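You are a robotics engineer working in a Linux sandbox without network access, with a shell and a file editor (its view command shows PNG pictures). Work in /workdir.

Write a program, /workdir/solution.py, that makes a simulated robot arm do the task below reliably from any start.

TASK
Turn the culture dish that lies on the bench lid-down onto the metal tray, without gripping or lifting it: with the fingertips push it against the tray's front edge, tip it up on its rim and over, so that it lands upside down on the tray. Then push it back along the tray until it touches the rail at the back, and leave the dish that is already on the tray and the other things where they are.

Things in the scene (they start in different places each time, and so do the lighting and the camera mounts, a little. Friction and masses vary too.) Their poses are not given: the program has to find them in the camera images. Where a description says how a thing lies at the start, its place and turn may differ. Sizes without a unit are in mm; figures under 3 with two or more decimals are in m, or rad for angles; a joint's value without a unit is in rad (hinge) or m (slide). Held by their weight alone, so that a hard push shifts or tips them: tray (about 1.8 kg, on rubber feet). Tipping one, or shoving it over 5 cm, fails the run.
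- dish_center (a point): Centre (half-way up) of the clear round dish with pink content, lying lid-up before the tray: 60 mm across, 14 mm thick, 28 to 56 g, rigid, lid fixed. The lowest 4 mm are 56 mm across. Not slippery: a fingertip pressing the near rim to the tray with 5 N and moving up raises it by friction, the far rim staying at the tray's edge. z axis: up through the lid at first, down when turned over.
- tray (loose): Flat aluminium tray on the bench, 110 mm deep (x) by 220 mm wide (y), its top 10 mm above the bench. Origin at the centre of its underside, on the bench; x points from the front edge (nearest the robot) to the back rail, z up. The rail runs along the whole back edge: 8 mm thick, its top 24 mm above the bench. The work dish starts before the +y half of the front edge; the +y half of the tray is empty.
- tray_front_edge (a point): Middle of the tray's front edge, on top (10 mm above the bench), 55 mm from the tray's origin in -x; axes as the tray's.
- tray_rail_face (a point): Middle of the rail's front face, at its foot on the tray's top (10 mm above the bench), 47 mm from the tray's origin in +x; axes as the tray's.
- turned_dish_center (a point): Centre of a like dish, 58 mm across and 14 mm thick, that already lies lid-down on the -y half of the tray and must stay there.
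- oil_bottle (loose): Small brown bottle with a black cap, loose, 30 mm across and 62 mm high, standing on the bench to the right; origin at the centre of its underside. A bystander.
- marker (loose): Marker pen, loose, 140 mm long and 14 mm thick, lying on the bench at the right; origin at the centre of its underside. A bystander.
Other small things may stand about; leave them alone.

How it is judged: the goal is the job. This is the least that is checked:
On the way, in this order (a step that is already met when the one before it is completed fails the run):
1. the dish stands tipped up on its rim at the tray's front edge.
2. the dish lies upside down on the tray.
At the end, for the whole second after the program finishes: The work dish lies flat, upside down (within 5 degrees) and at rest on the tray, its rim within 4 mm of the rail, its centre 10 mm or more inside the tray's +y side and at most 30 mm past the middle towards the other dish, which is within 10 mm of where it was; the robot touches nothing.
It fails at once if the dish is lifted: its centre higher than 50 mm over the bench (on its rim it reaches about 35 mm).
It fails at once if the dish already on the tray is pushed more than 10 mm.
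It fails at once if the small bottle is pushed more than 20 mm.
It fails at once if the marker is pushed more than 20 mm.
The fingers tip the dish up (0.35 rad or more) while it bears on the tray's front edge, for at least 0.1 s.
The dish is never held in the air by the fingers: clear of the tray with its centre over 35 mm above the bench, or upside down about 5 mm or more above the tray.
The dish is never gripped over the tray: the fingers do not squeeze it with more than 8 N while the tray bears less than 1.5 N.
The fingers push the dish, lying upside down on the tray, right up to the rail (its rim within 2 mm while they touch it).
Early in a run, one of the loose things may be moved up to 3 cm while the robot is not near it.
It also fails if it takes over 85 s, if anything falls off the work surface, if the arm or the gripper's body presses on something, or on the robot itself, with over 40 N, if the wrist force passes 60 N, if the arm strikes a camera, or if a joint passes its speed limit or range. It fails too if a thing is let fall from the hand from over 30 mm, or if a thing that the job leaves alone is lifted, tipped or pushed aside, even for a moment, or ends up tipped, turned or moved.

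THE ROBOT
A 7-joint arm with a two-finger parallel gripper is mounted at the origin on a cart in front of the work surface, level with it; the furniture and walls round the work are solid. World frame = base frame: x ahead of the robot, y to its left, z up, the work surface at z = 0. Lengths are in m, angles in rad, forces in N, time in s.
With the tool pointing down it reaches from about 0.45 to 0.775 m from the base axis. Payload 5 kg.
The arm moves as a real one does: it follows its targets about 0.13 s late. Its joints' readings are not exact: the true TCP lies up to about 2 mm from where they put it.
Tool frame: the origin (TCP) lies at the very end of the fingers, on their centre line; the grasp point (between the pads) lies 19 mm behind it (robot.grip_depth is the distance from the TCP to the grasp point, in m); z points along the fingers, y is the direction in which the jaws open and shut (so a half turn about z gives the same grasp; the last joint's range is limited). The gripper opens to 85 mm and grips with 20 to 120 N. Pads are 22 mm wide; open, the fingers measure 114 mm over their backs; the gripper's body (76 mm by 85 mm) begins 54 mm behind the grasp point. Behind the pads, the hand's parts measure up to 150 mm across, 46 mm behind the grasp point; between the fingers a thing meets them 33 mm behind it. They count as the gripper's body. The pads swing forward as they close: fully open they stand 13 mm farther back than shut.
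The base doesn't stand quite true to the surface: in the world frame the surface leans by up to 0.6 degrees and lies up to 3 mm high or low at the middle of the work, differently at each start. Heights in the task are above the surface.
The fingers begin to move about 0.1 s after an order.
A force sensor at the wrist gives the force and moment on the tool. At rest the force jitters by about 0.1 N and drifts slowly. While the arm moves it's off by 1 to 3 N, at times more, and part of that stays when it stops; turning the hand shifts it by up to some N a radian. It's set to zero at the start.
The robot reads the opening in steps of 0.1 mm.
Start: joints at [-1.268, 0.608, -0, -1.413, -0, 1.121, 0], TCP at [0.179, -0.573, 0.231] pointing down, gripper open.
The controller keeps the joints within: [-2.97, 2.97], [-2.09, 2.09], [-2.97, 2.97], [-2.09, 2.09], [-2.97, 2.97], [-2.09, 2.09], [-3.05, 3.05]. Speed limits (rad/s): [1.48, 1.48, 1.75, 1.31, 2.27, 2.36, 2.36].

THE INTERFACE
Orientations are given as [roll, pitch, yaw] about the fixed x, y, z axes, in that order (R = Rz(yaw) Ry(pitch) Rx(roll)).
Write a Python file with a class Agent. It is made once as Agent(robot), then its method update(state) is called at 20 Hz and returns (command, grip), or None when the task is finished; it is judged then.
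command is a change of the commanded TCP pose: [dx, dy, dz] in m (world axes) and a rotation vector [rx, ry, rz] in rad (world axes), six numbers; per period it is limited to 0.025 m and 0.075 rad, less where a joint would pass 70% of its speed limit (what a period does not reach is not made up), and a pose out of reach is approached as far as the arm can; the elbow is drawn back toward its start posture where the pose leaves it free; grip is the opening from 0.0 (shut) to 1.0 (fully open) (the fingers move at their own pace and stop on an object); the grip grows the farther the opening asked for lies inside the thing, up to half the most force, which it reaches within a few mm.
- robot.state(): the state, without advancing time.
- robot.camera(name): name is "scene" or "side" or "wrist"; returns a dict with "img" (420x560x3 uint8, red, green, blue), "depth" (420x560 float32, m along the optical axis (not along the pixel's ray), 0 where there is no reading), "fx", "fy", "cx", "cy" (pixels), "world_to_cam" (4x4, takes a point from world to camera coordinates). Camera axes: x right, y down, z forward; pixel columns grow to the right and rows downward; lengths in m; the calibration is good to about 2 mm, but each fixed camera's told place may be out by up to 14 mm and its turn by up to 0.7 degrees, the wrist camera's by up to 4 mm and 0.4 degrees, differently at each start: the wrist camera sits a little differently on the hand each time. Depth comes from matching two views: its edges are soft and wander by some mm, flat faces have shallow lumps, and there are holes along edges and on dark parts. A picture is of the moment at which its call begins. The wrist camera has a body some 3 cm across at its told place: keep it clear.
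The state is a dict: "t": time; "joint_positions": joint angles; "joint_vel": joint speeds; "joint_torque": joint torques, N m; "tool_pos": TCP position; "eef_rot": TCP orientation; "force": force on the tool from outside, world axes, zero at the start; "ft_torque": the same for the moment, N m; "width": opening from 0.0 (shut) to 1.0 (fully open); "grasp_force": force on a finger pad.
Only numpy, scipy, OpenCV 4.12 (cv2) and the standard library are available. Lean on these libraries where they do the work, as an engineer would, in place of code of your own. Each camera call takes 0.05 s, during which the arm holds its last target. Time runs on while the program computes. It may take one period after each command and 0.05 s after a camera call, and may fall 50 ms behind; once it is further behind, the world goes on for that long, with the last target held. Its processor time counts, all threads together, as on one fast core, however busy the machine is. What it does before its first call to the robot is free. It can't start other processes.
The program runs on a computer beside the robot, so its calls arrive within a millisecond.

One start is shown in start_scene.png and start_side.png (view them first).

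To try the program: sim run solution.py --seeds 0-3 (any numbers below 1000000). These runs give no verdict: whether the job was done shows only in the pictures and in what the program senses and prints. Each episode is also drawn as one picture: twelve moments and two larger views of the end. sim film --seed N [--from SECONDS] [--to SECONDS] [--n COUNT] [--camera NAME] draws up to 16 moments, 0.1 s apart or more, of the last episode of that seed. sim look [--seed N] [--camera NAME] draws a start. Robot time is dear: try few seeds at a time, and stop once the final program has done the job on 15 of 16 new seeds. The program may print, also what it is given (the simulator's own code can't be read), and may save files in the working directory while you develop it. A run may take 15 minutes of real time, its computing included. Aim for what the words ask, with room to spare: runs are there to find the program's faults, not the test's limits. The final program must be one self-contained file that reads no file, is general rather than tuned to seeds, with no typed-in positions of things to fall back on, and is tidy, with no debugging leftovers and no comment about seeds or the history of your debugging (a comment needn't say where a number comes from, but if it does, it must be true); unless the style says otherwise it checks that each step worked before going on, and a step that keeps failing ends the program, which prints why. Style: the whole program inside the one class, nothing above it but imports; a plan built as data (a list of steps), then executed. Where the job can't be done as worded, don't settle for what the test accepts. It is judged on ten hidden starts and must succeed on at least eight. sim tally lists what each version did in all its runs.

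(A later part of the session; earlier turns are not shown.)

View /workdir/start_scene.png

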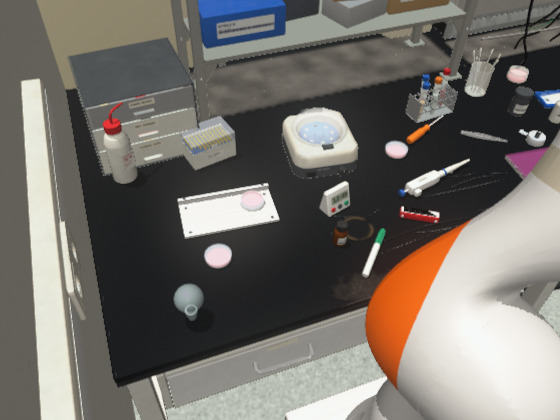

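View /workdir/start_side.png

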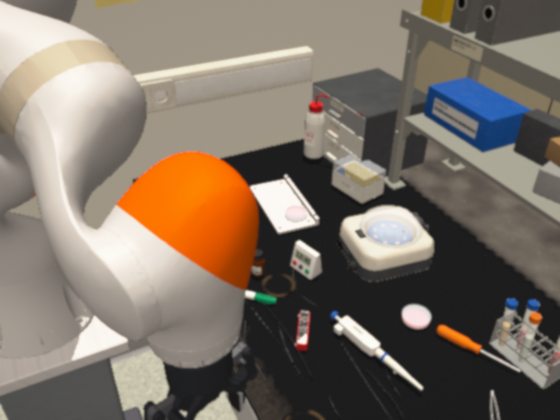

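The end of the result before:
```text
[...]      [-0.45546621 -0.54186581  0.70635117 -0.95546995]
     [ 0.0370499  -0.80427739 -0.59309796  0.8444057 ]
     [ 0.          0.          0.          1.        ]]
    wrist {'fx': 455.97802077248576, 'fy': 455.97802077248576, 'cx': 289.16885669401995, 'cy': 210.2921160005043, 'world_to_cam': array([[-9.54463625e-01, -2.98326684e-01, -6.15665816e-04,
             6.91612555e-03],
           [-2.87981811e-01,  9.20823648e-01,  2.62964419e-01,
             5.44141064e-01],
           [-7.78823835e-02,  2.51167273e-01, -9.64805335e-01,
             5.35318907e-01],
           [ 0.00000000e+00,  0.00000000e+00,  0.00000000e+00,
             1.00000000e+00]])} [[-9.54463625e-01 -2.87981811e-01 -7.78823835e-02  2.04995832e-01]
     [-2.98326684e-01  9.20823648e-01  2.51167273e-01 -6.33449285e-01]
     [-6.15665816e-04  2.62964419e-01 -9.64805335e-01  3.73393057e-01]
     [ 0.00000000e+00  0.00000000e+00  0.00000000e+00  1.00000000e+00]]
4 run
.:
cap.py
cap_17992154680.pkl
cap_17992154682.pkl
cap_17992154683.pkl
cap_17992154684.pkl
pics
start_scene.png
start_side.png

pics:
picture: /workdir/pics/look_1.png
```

```bash
cd /workdir; cat > v.py <<'E'
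import numpy as np,pickle,glob,cv2
def cloud(c):
    h,w=c['depth'].shape; v,u=np.mgrid[:h,:w]; z=c['depth']
    P=np.stack([(u-c['cx'])/c['fx']*z,(v-c['cy'])/c['fy']*z,z],-1)
    T=np.linalg.inv(c['world_to_cam']); return P@T[:3,:3].T+T[:3,3]
def ortho(c,z,x0=.3,x1=.9,y0=-.2,y1=.5,res=.001,img=None):
    X,Y=np.meshgrid(np.arange(x1,x0,-res),np.arange(y1,y0,-res),indexing='ij')
    P=np.stack([X,Y,X*0+z],-1)@c['world_to_cam'][:3,:3].T+c['world_to_cam'][:3,3]
    return cv2.remap(c['img'] if img is None else img,(P[...,0]/P[...,2]*c['fx']+c['cx']).astype('f4'),(P[...,1]/P[...,2]*c['fy']+c['cy']).astype('f4'),cv2.INTER_LINEAR)
if __name__=='__main__':
  rows=[]
  for f in sorted(glob.glob('cap_*.pkl')):
    d=pickle.load(open(f,'rb')); c=d['scene']; P=cloud(c)
    H=cv2.applyColorMap(np.clip((P[...,2]+.02)/.08*255,0,255).astype('u1'),cv2.COLORMAP_JET); H[c['depth']==0]=0
    rows.append(np.hstack([c['img'][...,::-1],H,cv2.resize(ortho(c,.01)[...,::-1],(490,420))]))
  cv2.imwrite('a.png',np.vstack(rows))
E
python3 v.py
```

View /workdir/a.png

View /workdir/pics/look_1.png

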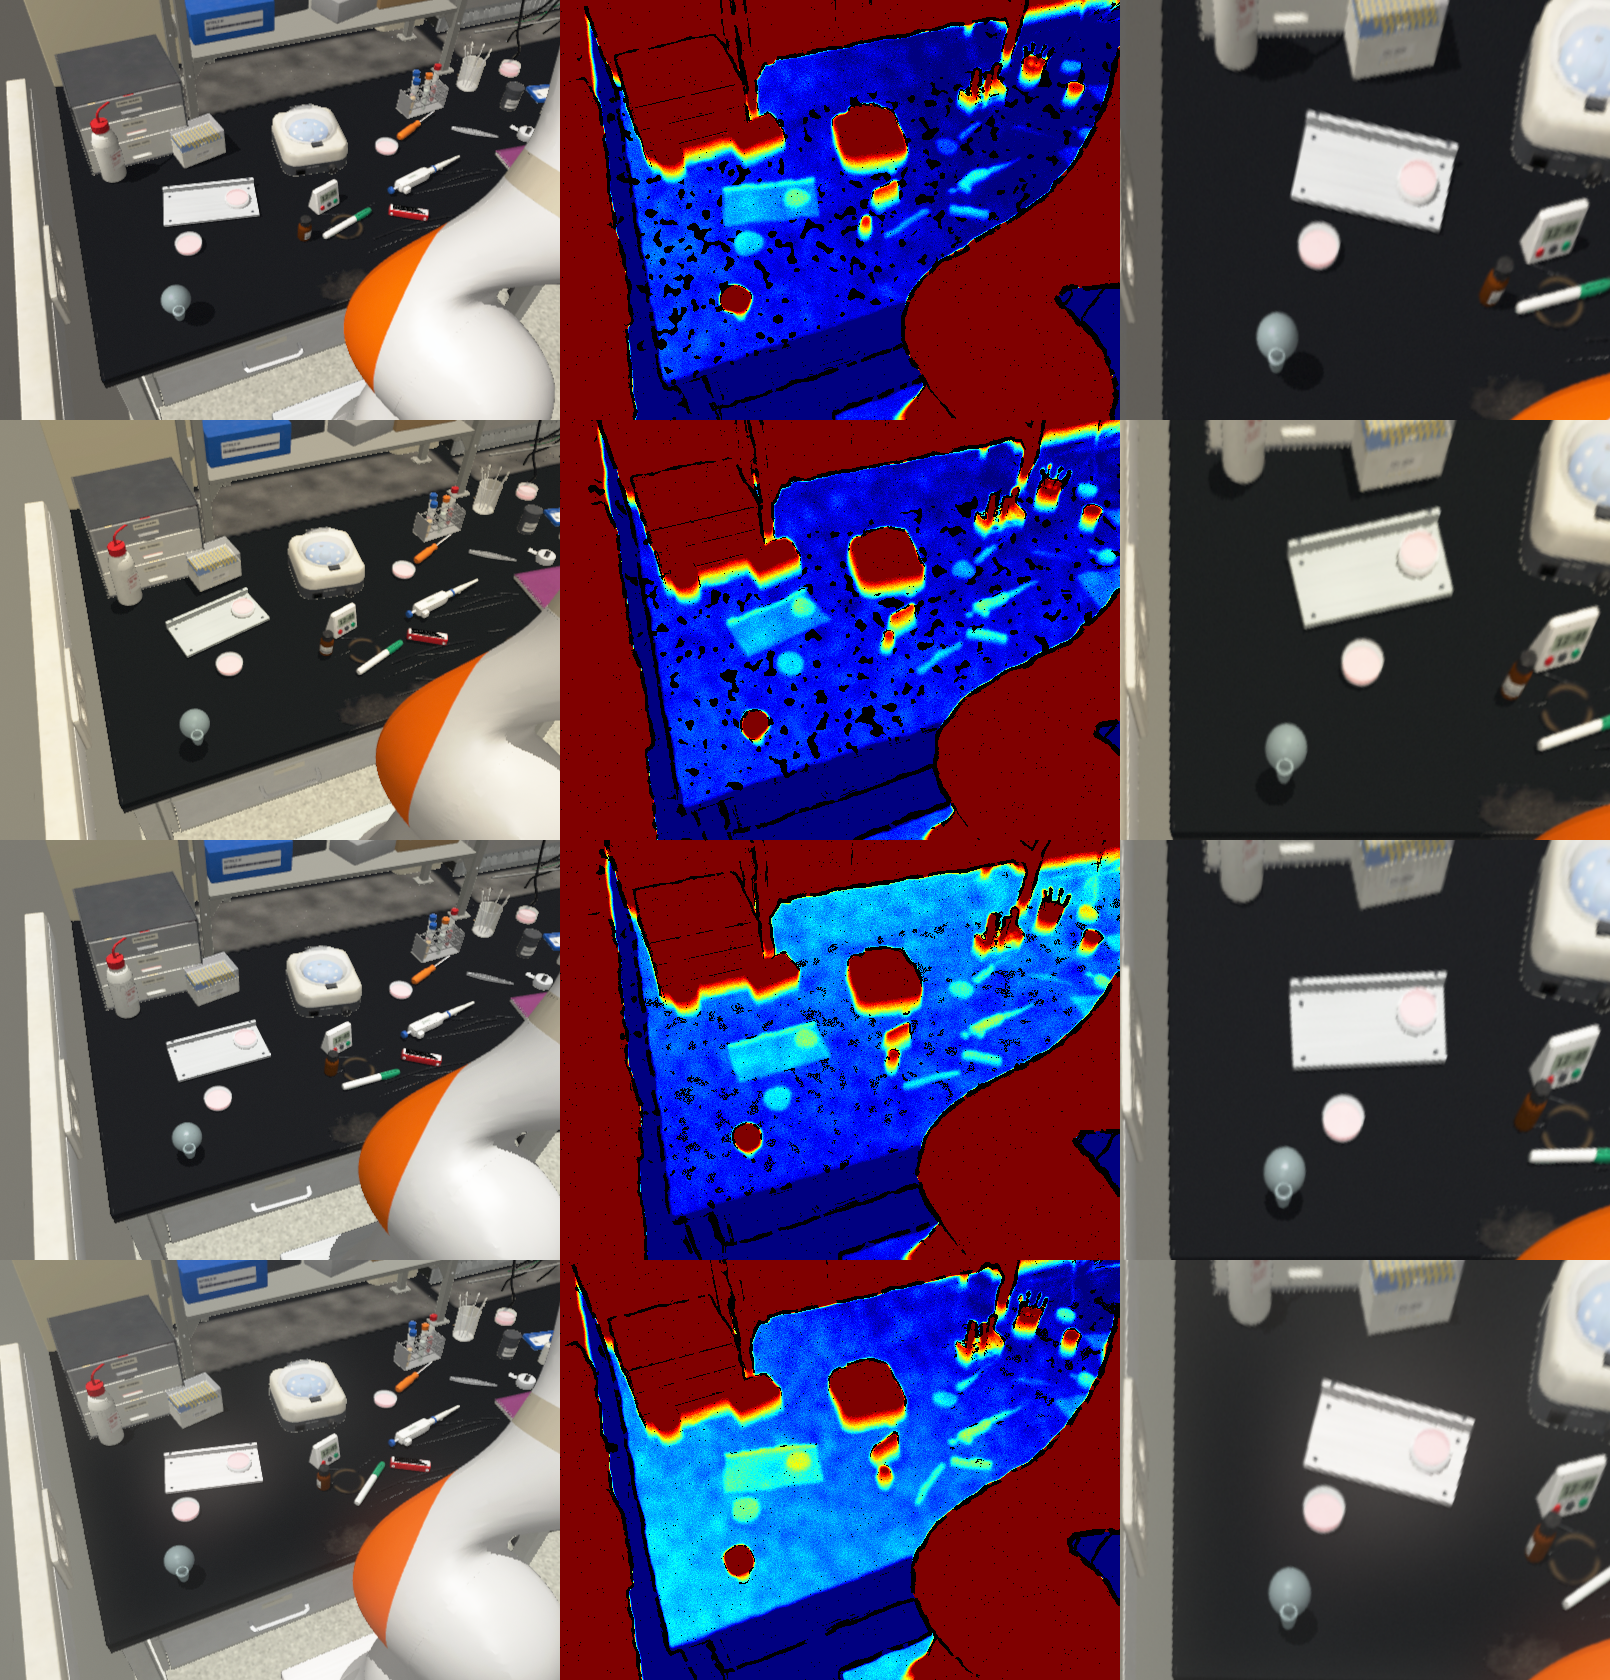

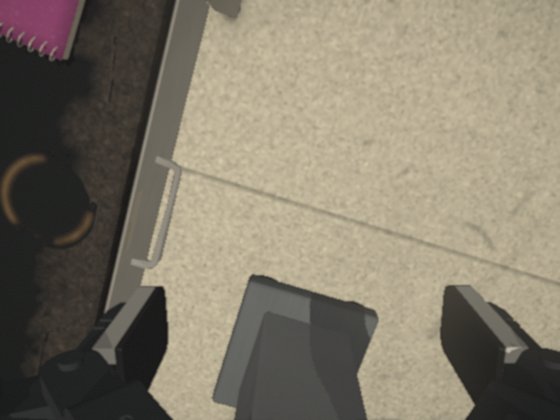

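```bash
cd /workdir; for s in 4 5 6 7 8 9 10 11 12 13 14 15; do sim look --seed $s --camera scene >/dev/null; done; python3 - <<'E'
import cv2,numpy as np
I=[cv2.imread(f'pics/look_{s}.png') for s in range(4,16)]
print(I[0].shape)
I=[cv2.resize(i[90:370,60:420],None,fx=1.2,fy=1.2) for i in I]
cv2.imwrite('a.png',np.vstack([np.hstack(I[k:k+4]) for k in (0,4,8)]))
from v import *
for f in sorted(glob.glob('cap_*.pkl')):
    d=pickle.load(open(f,'rb'))
    P=cloud(d['scene']); P=P[d['scene']['depth']>0]
    m=(np.hypot(P[:,0]-.41,P[:,1]-.26)<.07); Q=P[m]; print('flask top',Q[np.argsort(-Q[:,2])[10]], Q[Q[:,2]>.03].min(0),Q[Q[:,2]>.03].max(0))
    m=(P[:,0]>.35)&(P[:,0]<.78)&(P[:,1]>-.3)&(P[:,1]<.3); Q=P[m]; print('top',Q[np.argsort(-Q[:,2])[10]])
E
```

View /workdir/a.png

```text
(420, 560, 3)
[ WARN:0@0.102] global loadsave.cpp:275 findDecoder imread_('pics/look_14.png'): can't open/read file: check file path/integrity
[ WARN:0@0.102] global loadsave.cpp:275 findDecoder imread_('pics/look_15.png'): can't open/read file: check file path/integrity
Traceback (most recent call last):
  File "<stdin>", line 4, in <module>
TypeError: 'NoneType' object is not subscriptable
```

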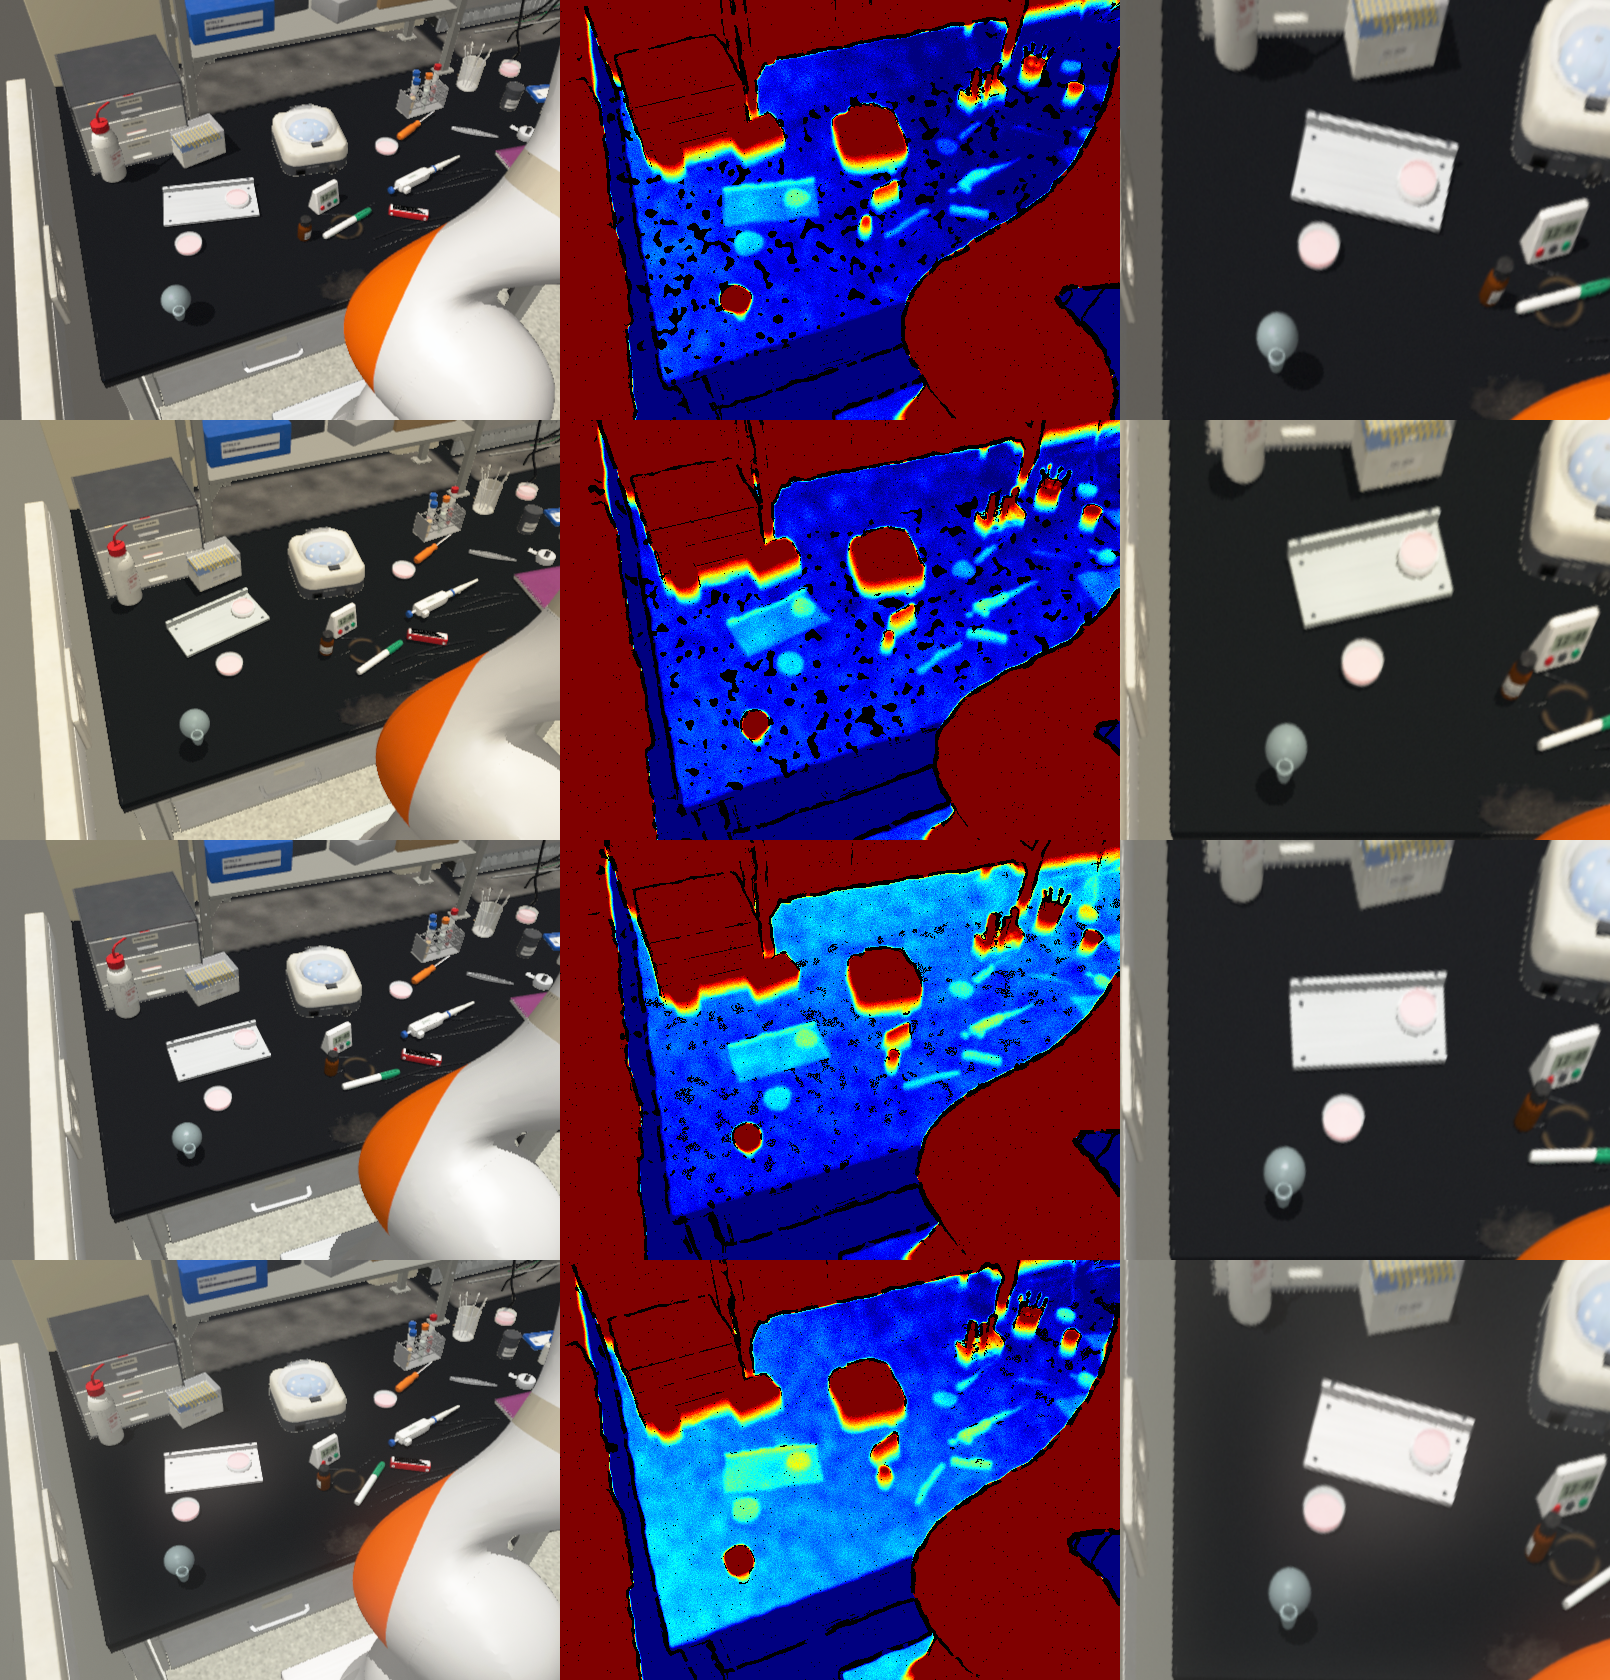

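```bash
cd /workdir; ls pics; sim look --seed 14 --camera scene; sim tally; python3 - <<'E'
import cv2,numpy as np
I=[cv2.imread(f'pics/look_{s}.png') for s in range(4,14)]
I=[cv2.resize(i[90:370,60:420],None,fx=1.0,fy=1.0) for i in I]
cv2.imwrite('a.png',np.vstack([np.hstack(I[k:k+5]) for k in (0,5)]))
from v import *
for f in sorted(glob.glob('cap_*.pkl')):
    d=pickle.load(open(f,'rb'))
    P=cloud(d['scene']); P=P[d['scene']['depth']>0]
    m=(np.hypot(P[:,0]-.41,P[:,1]-.26)<.07); Q=P[m]; print('flask top',Q[np.argsort(-Q[:,2])[10]], Q[Q[:,2]>.03].min(0),Q[Q[:,2]>.03].max(0))
    m=(P[:,0]>.35)&(P[:,0]<.78)&(P[:,1]>-.3)&(P[:,1]<.3); Q=P[m]; print('top',Q[np.argsort(-Q[:,2])[10]])
E
```

View /workdir/a.png

```text
look_1.png
look_10.png
look_11.png
look_12.png
look_13.png
look_2.png
look_3.png
look_4.png
look_5.png
look_6.png
look_7.png
look_8.png
look_9.png
picture: /workdir/pics/look_14.png
version 1, cap.py: 4 runs, on seeds 0-3; peak wrist force 0 N, highest fall 0 mm, largest shift of a thing to be left alone 0 mm
The program as it stands hasn't run.
flask top [0.37974476 0.27521763 0.08819093] [0.35319741 0.2477605  0.03038188] [0.42626378 0.30589709 0.09033962]
top [ 0.74615218 -0.17051357  0.10251859]
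flask top [0.39238329 0.25805051 0.08773981] [0.3679602  0.23843505 0.03014505] [0.43657053 0.28987418 0.08989355]
top [ 0.76839378 -0.18608316  0.10826925]
flask top [0.38690508 0.26044285 0.08701523] [0.36110985 0.23824367 0.03027925] [0.43640465 0.29053078 0.08837112]
top [ 0.77544617 -0.13794135  0.11438283]
flask top [0.37562891 0.26492664 0.10038628] [0.35166989 0.23175584 0.03000067] [0.4437797  0.28569138 0.10207513]
top [ 0.76633095 -0.15489983  0.1127711 ]
```

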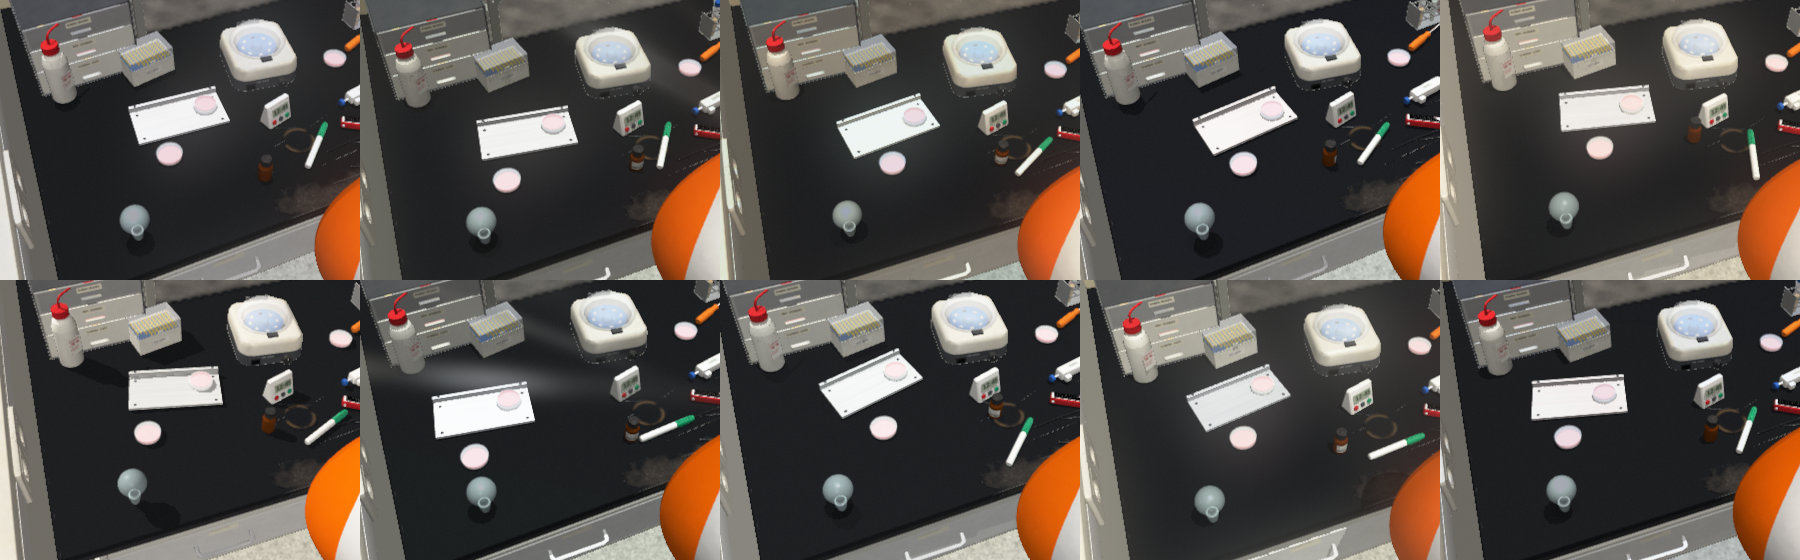

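```bash
cd /workdir; rm -f pics/*; mkdir -p d; mv cap_*.pkl d/; cat > ex.py <<'E'
import numpy as np, pickle, time, cv2
from scipy import ndimage
from scipy.spatial.transform import Rotation as Rot
class Agent:
    def __init__(s, robot):
        s.r=robot; s.g=None; s.grip=1.; s.log=[]; s.pics={}; s.tag=''
    def update(s, st):
        s.st=st
        if s.g is None:
            s.p=st['tool_pos'].copy(); s.R=Rot.from_euler('xyz',st['eef_rot']); s.g=s.run()
        s.log.append((s.tag,s.p.copy(),st))
        c=next(s.g,None)
        if c is None:
            pickle.dump((s.log,s.pics),open('d/ex_%d.pkl'%int(time.time()*10),'wb')); return None
        return c,s.grip
    def cmd(s,p,R=None):
        R=s.R if R is None else R
        c=np.r_[p-s.p,(R*s.R.inv()).as_rotvec()]; s.p=np.array(p,float); s.R=R; return c
    def move(s,p,yaw,T,arc=False):
        p0,R0=s.p.copy(),s.R; R1=Rot.from_euler('xyz',[np.pi,0,yaw]); rv=(R1*R0.inv()).as_rotvec(); n=int(T*20); p=np.array(p)
        for i in range(1,n+1):
            a=.5-.5*np.cos(np.pi*i/n); q=p0+(p-p0)*a
            if arc: q[:2]*=((1-a)*np.hypot(*p0[:2])+a*np.hypot(*p[:2]))/np.hypot(*q[:2])
            yield s.cmd(q,Rot.from_rotvec(rv*a)*R0)
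        yield from s.wait(.5)
    def wait(s,T):
        for i in range(int(T*20)): yield np.zeros(6)
    def snap(s,n,cam='wrist'): s.pics[n]=(s.r.camera(cam),s.r.state())
    def run(s):
        s.snap('scene','scene'); s.snap('side','side')
        yield from s.move([.58,.13,.26],0,3.8,True); s.snap('hi')
        s.snap('scene2','scene'); s.snap('side2','side')
        yield from s.move([.53,.16,.14],0,1.5); s.snap('mid')
        s.grip=.3
        yield from s.move([.50,.18,.13],0,1.5); s.snap('mid2')
        yield from s.move([.50,.07,.13],0,1.5)
        yield from s.move([.50,.07,.02],0,1.5); s.snap('lo')
        f0=s.st['force'].copy(); s.tag='touch'
        while s.st['force'][2]-f0[2]<4 and s.p[2]>-.02: yield s.cmd(s.p-[0,0,.0003])
        yield from s.wait(1); s.snap('touch'); s.snap('scene3','scene'); s.snap('side3','side')
        for i in range(30): yield s.cmd(s.p+[0,0,.0002])
        yield from s.wait(.5)
E
sim run ex.py --seeds 12; cat > p.py <<'E'
from v import *
np.set_printoptions(precision=2,suppress=True,linewidth=200)
log,pics=pickle.load(open(sorted(glob.glob('d/ex_*'))[-1],'rb'))
for i,(t,p,s) in enumerate(log):
    if (t and i%2==0) or i%10==0: print('%.2f'%s['t'],t,p*1e3,(s['tool_pos']-p)*1e3,s['force'],s['ft_torque'],round(s['width'],3))
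def H(c):
    P=cloud(c); H=cv2.applyColorMap(np.clip((P[...,2]+.01)/.06*255,0,255).astype('u1'),cv2.COLORMAP_JET); H[c['depth']==0]=0; return H
N=['hi','mid','mid2']
cv2.imwrite('a.png',np.vstack([np.hstack([pics[n][0]['img'][...,::-1] for n in N]),np.hstack([H(pics[n][0]) for n in N]),np.hstack([pics[n][0]['img'][...,::-1] for n in ['touch','scene3','side3']])]))
E
python3 p.py
```

View /workdir/a.png

```text
seed 12: ran (20.5 s)
  peaks (forces smoothed over 0.04 s; joint_speed as a share of its limit): {'wrist_N': 35.8, 'joint_speed': 0.45}
seed 12 drawn, picture: /workdir/pics/film_5_12.png
1 run
0.00  [ 178.93 -572.68  231.31] [0. 0. 0.] [0. 0. 0.] [0. 0. 0.] 1.0
0.60  [ 203.43 -564.19  232.52] [-9.99 -3.61 -0.46] [-1.43  0.19  0.03] [-0.01  0.01 -0.  ] 1.0
1.10  [ 280.74 -529.23  235.94] [-23.14 -11.86  -0.98] [-1.93 -1.53  0.07] [-0.04  0.01  0.01] 1.0
1.60  [ 408.99 -436.4   241.  ] [-33.33 -29.38  -1.29] [-2.22 -3.29 -1.13] [-0.04  0.   -0.  ] 1.0
2.10  [ 536.98 -260.78  246.84] [-25.67 -47.86  -1.43] [ 4.79 -0.1  -0.14] [-0.03 -0.04  0.  ] 1.0
2.60  [592.02 -67.47 252.48] [ -6.2  -42.81  -1.28] [ 0.61  0.61 -0.52] [ 0.03 -0.04 -0.  ] 1.0
3.10  [591.79  61.54 256.98] [  2.22 -24.64  -0.93] [ 0.23 -0.1  -1.23] [ 0.04  0.   -0.  ] 1.0
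3.60  [582.04 120.95 259.56] [ 1.94 -9.35 -0.42] [-0.25  0.44 -0.36] [ 0.03  0.01 -0.01] 1.0
4.10  [580. 130. 260.] [ 0.   -0.11 -0.  ] [-0.14  0.12  0.1 ] [ 0.01 -0.01  0.  ] 1.0
4.75  [577.84 131.3  254.81] [ 1.6  -0.95  3.83] [ 0.2  -0.22  0.2 ] [-0.01 -0.01 -0.  ] 1.0
5.25  [557.61 143.43 206.27] [ 6.07 -3.57 14.35] [ 0.35 -0.04  0.38] [ 0.   -0.01 -0.  ] 1.0
5.75  [534.77 157.14 151.46] [ 4.45 -2.61 10.62] [-0.55 -0.14 -0.83] [0.01 0.01 0.01] 1.0
6.25  [530. 160. 140.] [ 0.01 -0.03  0.11] [-0.13 -0.05  0.12] [ 0.01  0.   -0.01] 1.0
6.80  [528.7  160.86 139.57] [ 0.93 -0.68  0.32] [0.29 0.03 0.42] [ 0.    0.   -0.02] 0.857
7.30  [516.57 168.95 135.52] [ 3.58 -2.4   1.21] [-0.17 -0.71  0.38] [ 0.01 -0.01 -0.  ] 0.3
7.80  [502.86 178.09 130.95] [ 2.64 -1.79  0.89] [-0.02  0.37  0.32] [0.01 0.01 0.  ] 0.3
8.30  [500. 180. 130.] [ 0.02 -0.03  0.02] [ 0.03 -0.22  0.09] [ 0.01  0.01 -0.01] 0.3
8.85  [500.   175.25 130.  ] [-0.02  3.5   0.  ] [ 0.09  0.44 -0.14] [ 0.03 -0.01  0.01] 0.3
9.35  [500.   130.75 130.  ] [ 0.01 13.17 -0.01] [-0.32  0.3  -0.36] [ 0.01 -0.   -0.  ] 0.3
9.85  [500.   80.5 130. ] [0.09 9.75 0.05] [-0.59 -0.1   0.05] [-0.02 -0.   -0.  ] 0.3
10.35  [500.  70. 130.] [-0.04  0.08 -0.  ] [ 0.16  0.07 -0.09] [-0.01  0.   -0.  ] 0.3
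10.85  [500.    70.   125.25] [0.01 0.01 3.53] [ 0.14 -0.27  0.41] [ 0.01  0.   -0.  ] 0.3
11.35  [500.    70.    80.75] [ 0.09 -0.03 13.2 ] [-0.53  0.61 -0.39] [ 0.01 -0.   -0.  ] 0.3
11.85  [500.   70.   30.5] [-0.02 -0.05  9.77] [-0.43 -0.08 -0.91] [ 0.01  0.   -0.01] 0.3
12.35  [500.  70.  20.] [-0.04 -0.02  0.11] [ 0.04 -0.09 -0.11] [ 0.   -0.   -0.01] 0.3
12.80 touch [500.   70.   19.4] [ 0.01 -0.02  0.53] [-0.19 -0.21  0.25] [-0.   -0.01 -0.  ] 0.3
12.90 touch [500.   70.   18.8] [-0.    0.01  0.7 ] [-0.06  0.1   0.41] [ 0.01 -0.01 -0.  ] 0.3
13.00 touch [500.   70.   18.2] [-0.01 -0.03  0.71] [ 0.08 -0.02 -0.07] [-0. -0. -0.] 0.3
13.10 touch [500.   70.   17.6] [-0.03  0.01  0.72] [-0.08  0.15  0.23] [ 0. -0.  0.] 0.3
13.20 touch [500.  70.  17.] [ 0.01 -0.    0.73] [-0.02 -0.11  0.32] [-0.   -0.01  0.  ] 0.3
13.30 touch [500.   70.   16.4] [ 0.01 -0.03  0.74] [-0.13  0.22  0.03] [-0.   -0.01  0.01] 0.3
13.40 touch [500.   70.   15.8] [-0.03 -0.02  0.72] [-0.09  0.11  0.02] [ 0.   -0.01 -0.  ] 0.3
13.50 touch [500.   70.   15.2] [-0.01 -0.02  0.74] [-0.29 -0.26  0.1 ] [ 0.01 -0.01  0.01] 0.3
13.60 touch [500.   70.   14.6] [-0.04  0.01  0.72] [-0.02 -0.   -0.14] [ 0.01 -0.01 -0.  ] 0.3
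13.70 touch [500.  70.  14.] [-0.   -0.02  0.73] [-0.42 -0.34  0.3 ] [ 0.01 -0.01  0.  ] 0.3
13.80 touch [500.   70.   13.4] [ 0.   -0.02  0.73] [-0.23 -0.17  0.29] [ 0.   -0.    0.01] 0.3
13.90 touch [500.   70.   12.8] [-0.02 -0.02  0.73] [-0.27 -0.12  0.48] [ 0.   -0.    0.01] 0.3
14.00 touch [500.   70.   12.2] [-0.02 -0.01  0.72] [0.01 0.08 0.35] [ 0.01 -0.01  0.  ] 0.3
14.10 touch [500.   70.   11.6] [-0.04  0.01  0.73] [0.24 0.2  0.56] [ 0.   -0.   -0.01] 0.3
14.20 touch [500.  70.  11.] [-0.03 -0.01  0.73] [0.2  0.01 0.18] [ 0.01 -0.01 -0.  ] 0.3
14.30 touch [500.   70.   10.4] [-0.02  0.    0.72] [-0.13 -0.12  0.27] [ 0.01 -0.01  0.  ] 0.3
14.40 touch [500.   70.    9.8] [-0.03  0.    0.72] [-0.18 -0.19  0.27] [ 0.02 -0.01 -0.01] 0.3
14.50 touch [500.   70.    9.2] [-0.01  0.    0.74] [-0.17  0.05  0.26] [ 0.01 -0.01 -0.  ] 0.3
14.60 touch [500.   70.    8.6] [-0.02 -0.    0.73] [-0.05 -0.11  0.25] [ 0.01 -0.   -0.  ] 0.3
14.70 touch [500.  70.   8.] [-0.01 -0.01  0.74] [-0.07  0.1   0.05] [ 0.01  0.   -0.  ] 0.3
14.80 touch [500.   70.    7.4] [-0.02 -0.03  0.73] [-0.07  0.03  0.39] [ 0.01 -0.   -0.01] 0.3
14.90 touch [500.   70.    6.8] [-0.01 -0.03  0.73] [-0.21 -0.1   0.4 ] [ 0.01 -0.   -0.  ] 0.3
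15.00 touch [500.   70.    6.2] [-0.02  0.    0.73] [-0.11 -0.32  0.06] [ 0.01 -0.   -0.  ] 0.3
15.10 touch [500.   70.    5.6] [-0.06 -0.02  0.72] [ 0.08 -0.18  0.12] [ 0.01 -0.   -0.  ] 0.3
15.20 touch [500.  70.   5.] [-0.02 -0.04  0.71] [-0.08 -0.08  0.24] [ 0.01 -0.   -0.  ] 0.3
15.30 touch [500.   70.    4.4] [-0.04 -0.03  0.72] [-0.   -0.24 -0.03] [ 0.02 -0.    0.  ] 0.3
15.40 touch [500.   70.    3.8] [-0.02 -0.03  0.73] [ 0.09 -0.13 -0.08] [-0. -0.  0.] 0.3
15.50 touch [500.   70.    3.2] [-0.02 -0.01  0.73] [-0.06  0.38  0.1 ] [ 0.    0.   -0.01] 0.3
15.60 touch [500.   70.    2.6] [-0.02  0.03  0.73] [0.02 0.01 0.09] [-0. -0.  0.] 0.3
15.70 touch [500.  70.   2.] [-0.03 -0.    0.71] [-0.04 -0.16  0.15] [ 0.01 -0.    0.  ] 0.3
15.80 touch [500.   70.    1.4] [-0.02 -0.03  0.73] [-0.11 -0.01  0.14] [-0.   -0.01  0.01] 0.3
15.90 touch [500.   70.    0.8] [-0.04 -0.01  0.72] [-0.06  0.07  0.14] [ 0.01 -0.01  0.01] 0.3
16.00 touch [500.   70.    0.2] [-0.01 -0.02  0.75] [-0.    0.09  0.42] [-0.   -0.01  0.01] 0.3
16.10 touch [500.   70.   -0.1] [ 0.02 -0.06  0.64] [-5.14 -1.09 24.01] [-0.58  1.04 -0.06] 0.3
16.20 touch [500.   70.   -0.1] [ 0.05 -0.07  0.59] [-7.86 -1.35 33.37] [-0.68  1.6  -0.06] 0.3
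16.30 touch [500.   70.   -0.1] [ 0.06 -0.07  0.58] [-8.24 -1.37 34.82] [-0.7   1.7  -0.06] 0.3
16.40 touch [500.   70.   -0.1] [ 0.06 -0.03  0.56] [-8.5  -1.43 35.06] [-0.72  1.72 -0.06] 0.3
16.50 touch [500.   70.   -0.1] [ 0.03 -0.06  0.58] [-8.38 -1.43 35.11] [-0.73  1.72 -0.06] 0.3
16.60 touch [500.   70.   -0.1] [ 0.08 -0.05  0.6 ] [-8.36 -1.59 34.99] [-0.73  1.73 -0.06] 0.3
16.70 touch [500.   70.   -0.1] [ 0.06 -0.07  0.58] [-8.38 -1.52 35.04] [-0.74  1.72 -0.06] 0.3
16.80 touch [500.   70.   -0.1] [ 0.05 -0.07  0.58] [-8.34 -1.5  35.15] [-0.75  1.72 -0.05] 0.3
16.90 touch [500.   70.   -0.1] [ 0.06 -0.08  0.58] [-8.42 -1.57 35.2 ] [-0.74  1.73 -0.06] 0.3
17.00 touch [500.   70.   -0.1] [ 0.06 -0.05  0.58] [-8.48 -1.58 34.95] [-0.75  1.73 -0.05] 0.3
17.25 touch [500.   70.    0.1] [ 0.04 -0.05  0.39] [-8.35 -1.5  34.71] [-0.75  1.71 -0.06] 0.3
17.35 touch [500.   70.    0.5] [ 0.04 -0.06  0.08] [-6.04 -1.14 23.81] [-0.6   1.25 -0.09] 0.3
17.45 touch [500.   70.    0.9] [-0.01 -0.04 -0.19] [-3.1  -0.65  9.56] [-0.25  0.58 -0.04] 0.3
17.55 touch [500.   70.    1.3] [-0.03 -0.03 -0.42] [-0.02 -0.01  0.11] [ 0.01 -0.01  0.  ] 0.3
17.65 touch [500.   70.    1.7] [-0.04  0.01 -0.47] [-0.32 -0.08  0.28] [ 0.01 -0.01  0.01] 0.3
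17.75 touch [500.   70.    2.1] [-0.04 -0.   -0.49] [-0.47 -0.41  0.15] [ 0.01 -0.01  0.01] 0.3
17.85 touch [500.   70.    2.5] [-0.02  0.   -0.46] [-0.39 -0.34  0.07] [ 0.01 -0.01 -0.  ] 0.3
17.95 touch [500.   70.    2.9] [-0.03  0.01 -0.47] [-0.12 -0.07  0.54] [ 0.   -0.01  0.01] 0.3
18.05 touch [500.   70.    3.3] [-0.03 -0.02 -0.48] [-0.24 -0.15  0.33] [ 0.01 -0.02  0.  ] 0.3
18.15 touch [500.   70.    3.7] [-0.04 -0.02 -0.48] [-0.15 -0.4   0.06] [ 0.01 -0.   -0.  ] 0.3
18.25 touch [500.   70.    4.1] [ 0.01 -0.01 -0.44] [-0.2  -0.15  0.28] [ 0.01 -0.01  0.01] 0.3
18.35 touch [500.   70.    4.5] [-0.03 -0.04 -0.48] [-0.17 -0.16  0.07] [ 0.01 -0.01  0.  ] 0.3
18.45 touch [500.   70.    4.9] [-0.03 -0.03 -0.48] [-0.04 -0.09  0.11] [ 0.01 -0.01  0.01] 0.3
18.55 touch [500.   70.    5.3] [-0.04 -0.01 -0.49] [-0.47 -0.16  0.27] [ 0.01 -0.    0.01] 0.3
18.65 touch [500.   70.    5.7] [-0.01 -0.02 -0.47] [-0.14 -0.44  0.08] [ 0.01 -0.    0.01] 0.3
18.75 touch [500.   70.    5.9] [-0.03 -0.01 -0.27] [-0.27 -0.04  0.34] [ 0.01  0.   -0.01] 0.3
18.85 touch [500.   70.    5.9] [-0.06 -0.01 -0.07] [ 0.19 -0.16  0.25] [ 0.01 -0.   -0.01] 0.3
18.95 touch [500.   70.    5.9] [-0.01 -0.04  0.01] [ 0.14 -0.16  0.26] [ 0.02 -0.    0.  ] 0.3
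19.05 touch [500.   70.    5.9] [-0.04 -0.01 -0.01] [ 0.05 -0.19  0.27] [ 0.01 -0.   -0.01] 0.3
19.15 touch [500.   70.    5.9] [-0.03  0.01 -0.  ] [-0.01 -0.23  0.23] [ 0.02 -0.    0.  ] 0.3
```

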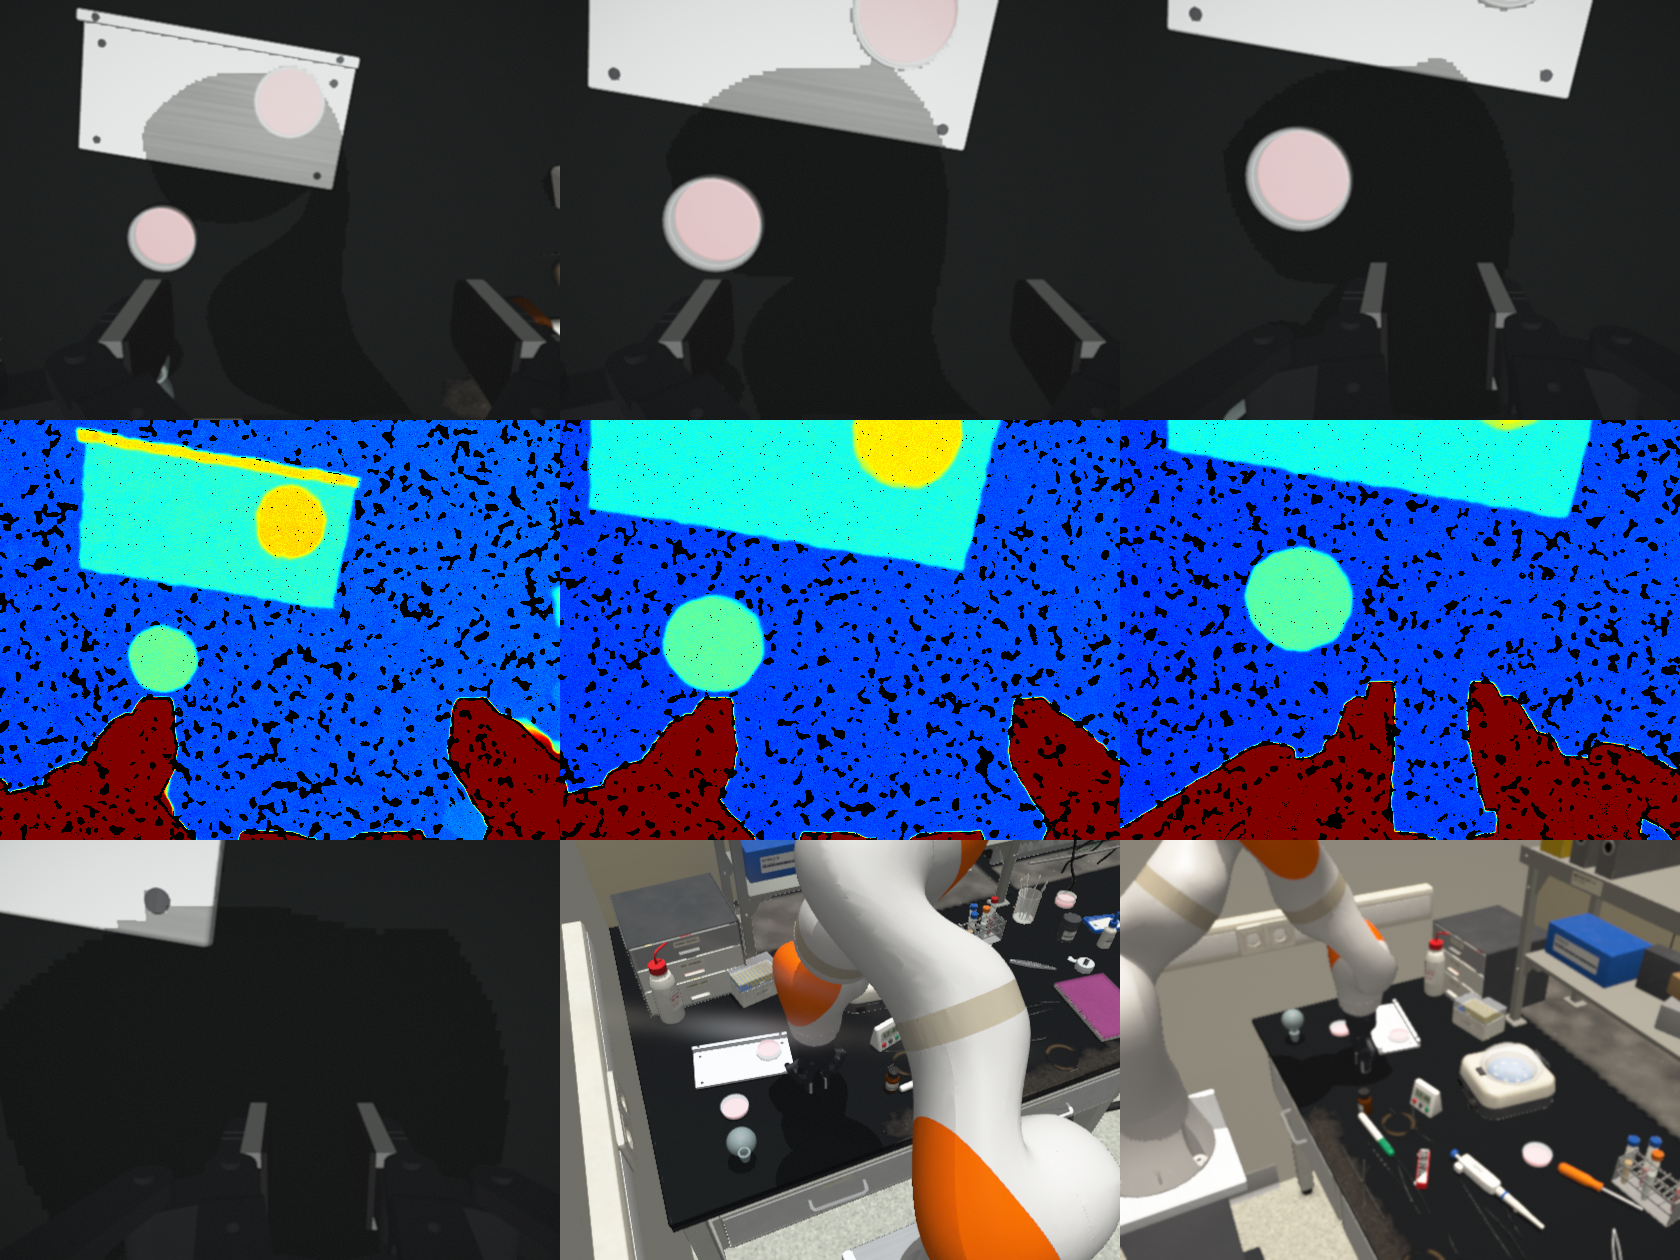

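```bash
cd /workdir; cat > q.py <<'E'
from v import *
from scipy.spatial.transform import Rotation as Rot
np.set_printoptions(precision=2,suppress=True,linewidth=200)
log,pics=pickle.load(open(sorted(glob.glob('d/ex_*'))[-1],'rb'))
L=[(n,)+pics[n] for n in ['hi','mid','mid2','lo','touch']]
for f in sorted(glob.glob('d/cap_*')):
    d=pickle.load(open(f,'rb')); L.append((f,d['wrist'],d['st']))
for n,c,s in L:
    P=cloud(c)[c['depth']>0]; Q=(P-s['tool_pos'])@Rot.from_euler('xyz',s['eef_rot']).as_matrix()*1e3
    back=13 if s['width']>.9 else 0
    Q=Q[(Q[:,2]<10)&(Q[:,2]>-28-back)&(abs(Q[:,1])<60)&(Q[:,0]>-20)]
    o=[]
    for sg in(1,-1):
        A=Q[Q[:,1]*sg>0]; x=np.percentile(A[:,0],75); F=A[abs(A[:,0]-x)<2]
        o+= [len(F),np.median(F[:,0]),*np.percentile(F[:,1],[5,50,95]),np.percentile(F[:,2],98)]
    print(n,np.array(o),(o[3]+o[9])/2)
c=pics['mid2'][0]; P=cloud(c)[c['depth']>0]; s=pics['mid2'][1];Q=(P-s['tool_pos'])@Rot.from_euler('xyz',s['eef_rot']).as_matrix()*1e3
im=np.zeros((600,1200,3),'u1')
for q in Q[Q[:,2]<15]:
    cv2.circle(im,(int(300+q[1]*4),int(500+q[2]*4)),1,(255,255,255)); cv2.circle(im,(int(900+q[0]*4),int(500+q[2]*4)),1,(255,255,255))
cv2.line(im,(0,500),(1200,500),(0,0,255));cv2.line(im,(300,0),(300,600),(0,0,255));cv2.line(im,(900,0),(900,600),(0,0,255))
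cv2.imwrite('a.png',im)
E
python3 q.py
```

View /workdir/a.png

```text
hi [1061.     11.55   42.52   45.32   50.13  -20.25 1002.     11.64  -49.07  -44.77  -42.1   -19.9 ] 0.2708009689484072
mid [1161.     11.47   42.58   45.09   50.65  -19.63 1014.     11.6   -49.28  -44.89  -42.08  -19.52] 0.09717651120073967
mid2 [602.    11.51  13.32  16.22  19.69  -6.85 631.    11.49 -18.71 -15.67 -12.68  -6.26] 0.27541265243458746
lo [ 675.     11.47   13.09   16.13   19.83   -4.03 1639.     83.59  -58.28  -42.52  -26.65    7.93] -13.195908039088838
touch [2251.     67.76    2.86   27.6    57.07    0.22 3037.     70.94  -57.22  -32.94   -3.37    0.03] -2.672810970850284
d/cap_17992154680.pkl [1338.      6.93   43.65   46.01   51.11  -16.59 1221.      7.15  -48.61  -44.28  -41.34  -17.37] 0.8675630024516465
d/cap_17992154682.pkl [1329.      8.49   40.25   42.47   47.83  -17.58 1143.      8.41  -51.68  -47.17  -44.7   -17.57] -2.3529708387646977
d/cap_17992154683.pkl [1096.     10.4    43.25   45.75   51.21  -19.99 1041.     10.34  -48.55  -44.31  -41.79  -19.8 ] 0.7203789663878695
d/cap_17992154684.pkl [1328.      7.94   44.35   46.6    52.4   -17.35 1067.      7.94  -47.64  -43.38  -40.79  -18.97] 1.609821108512481
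```

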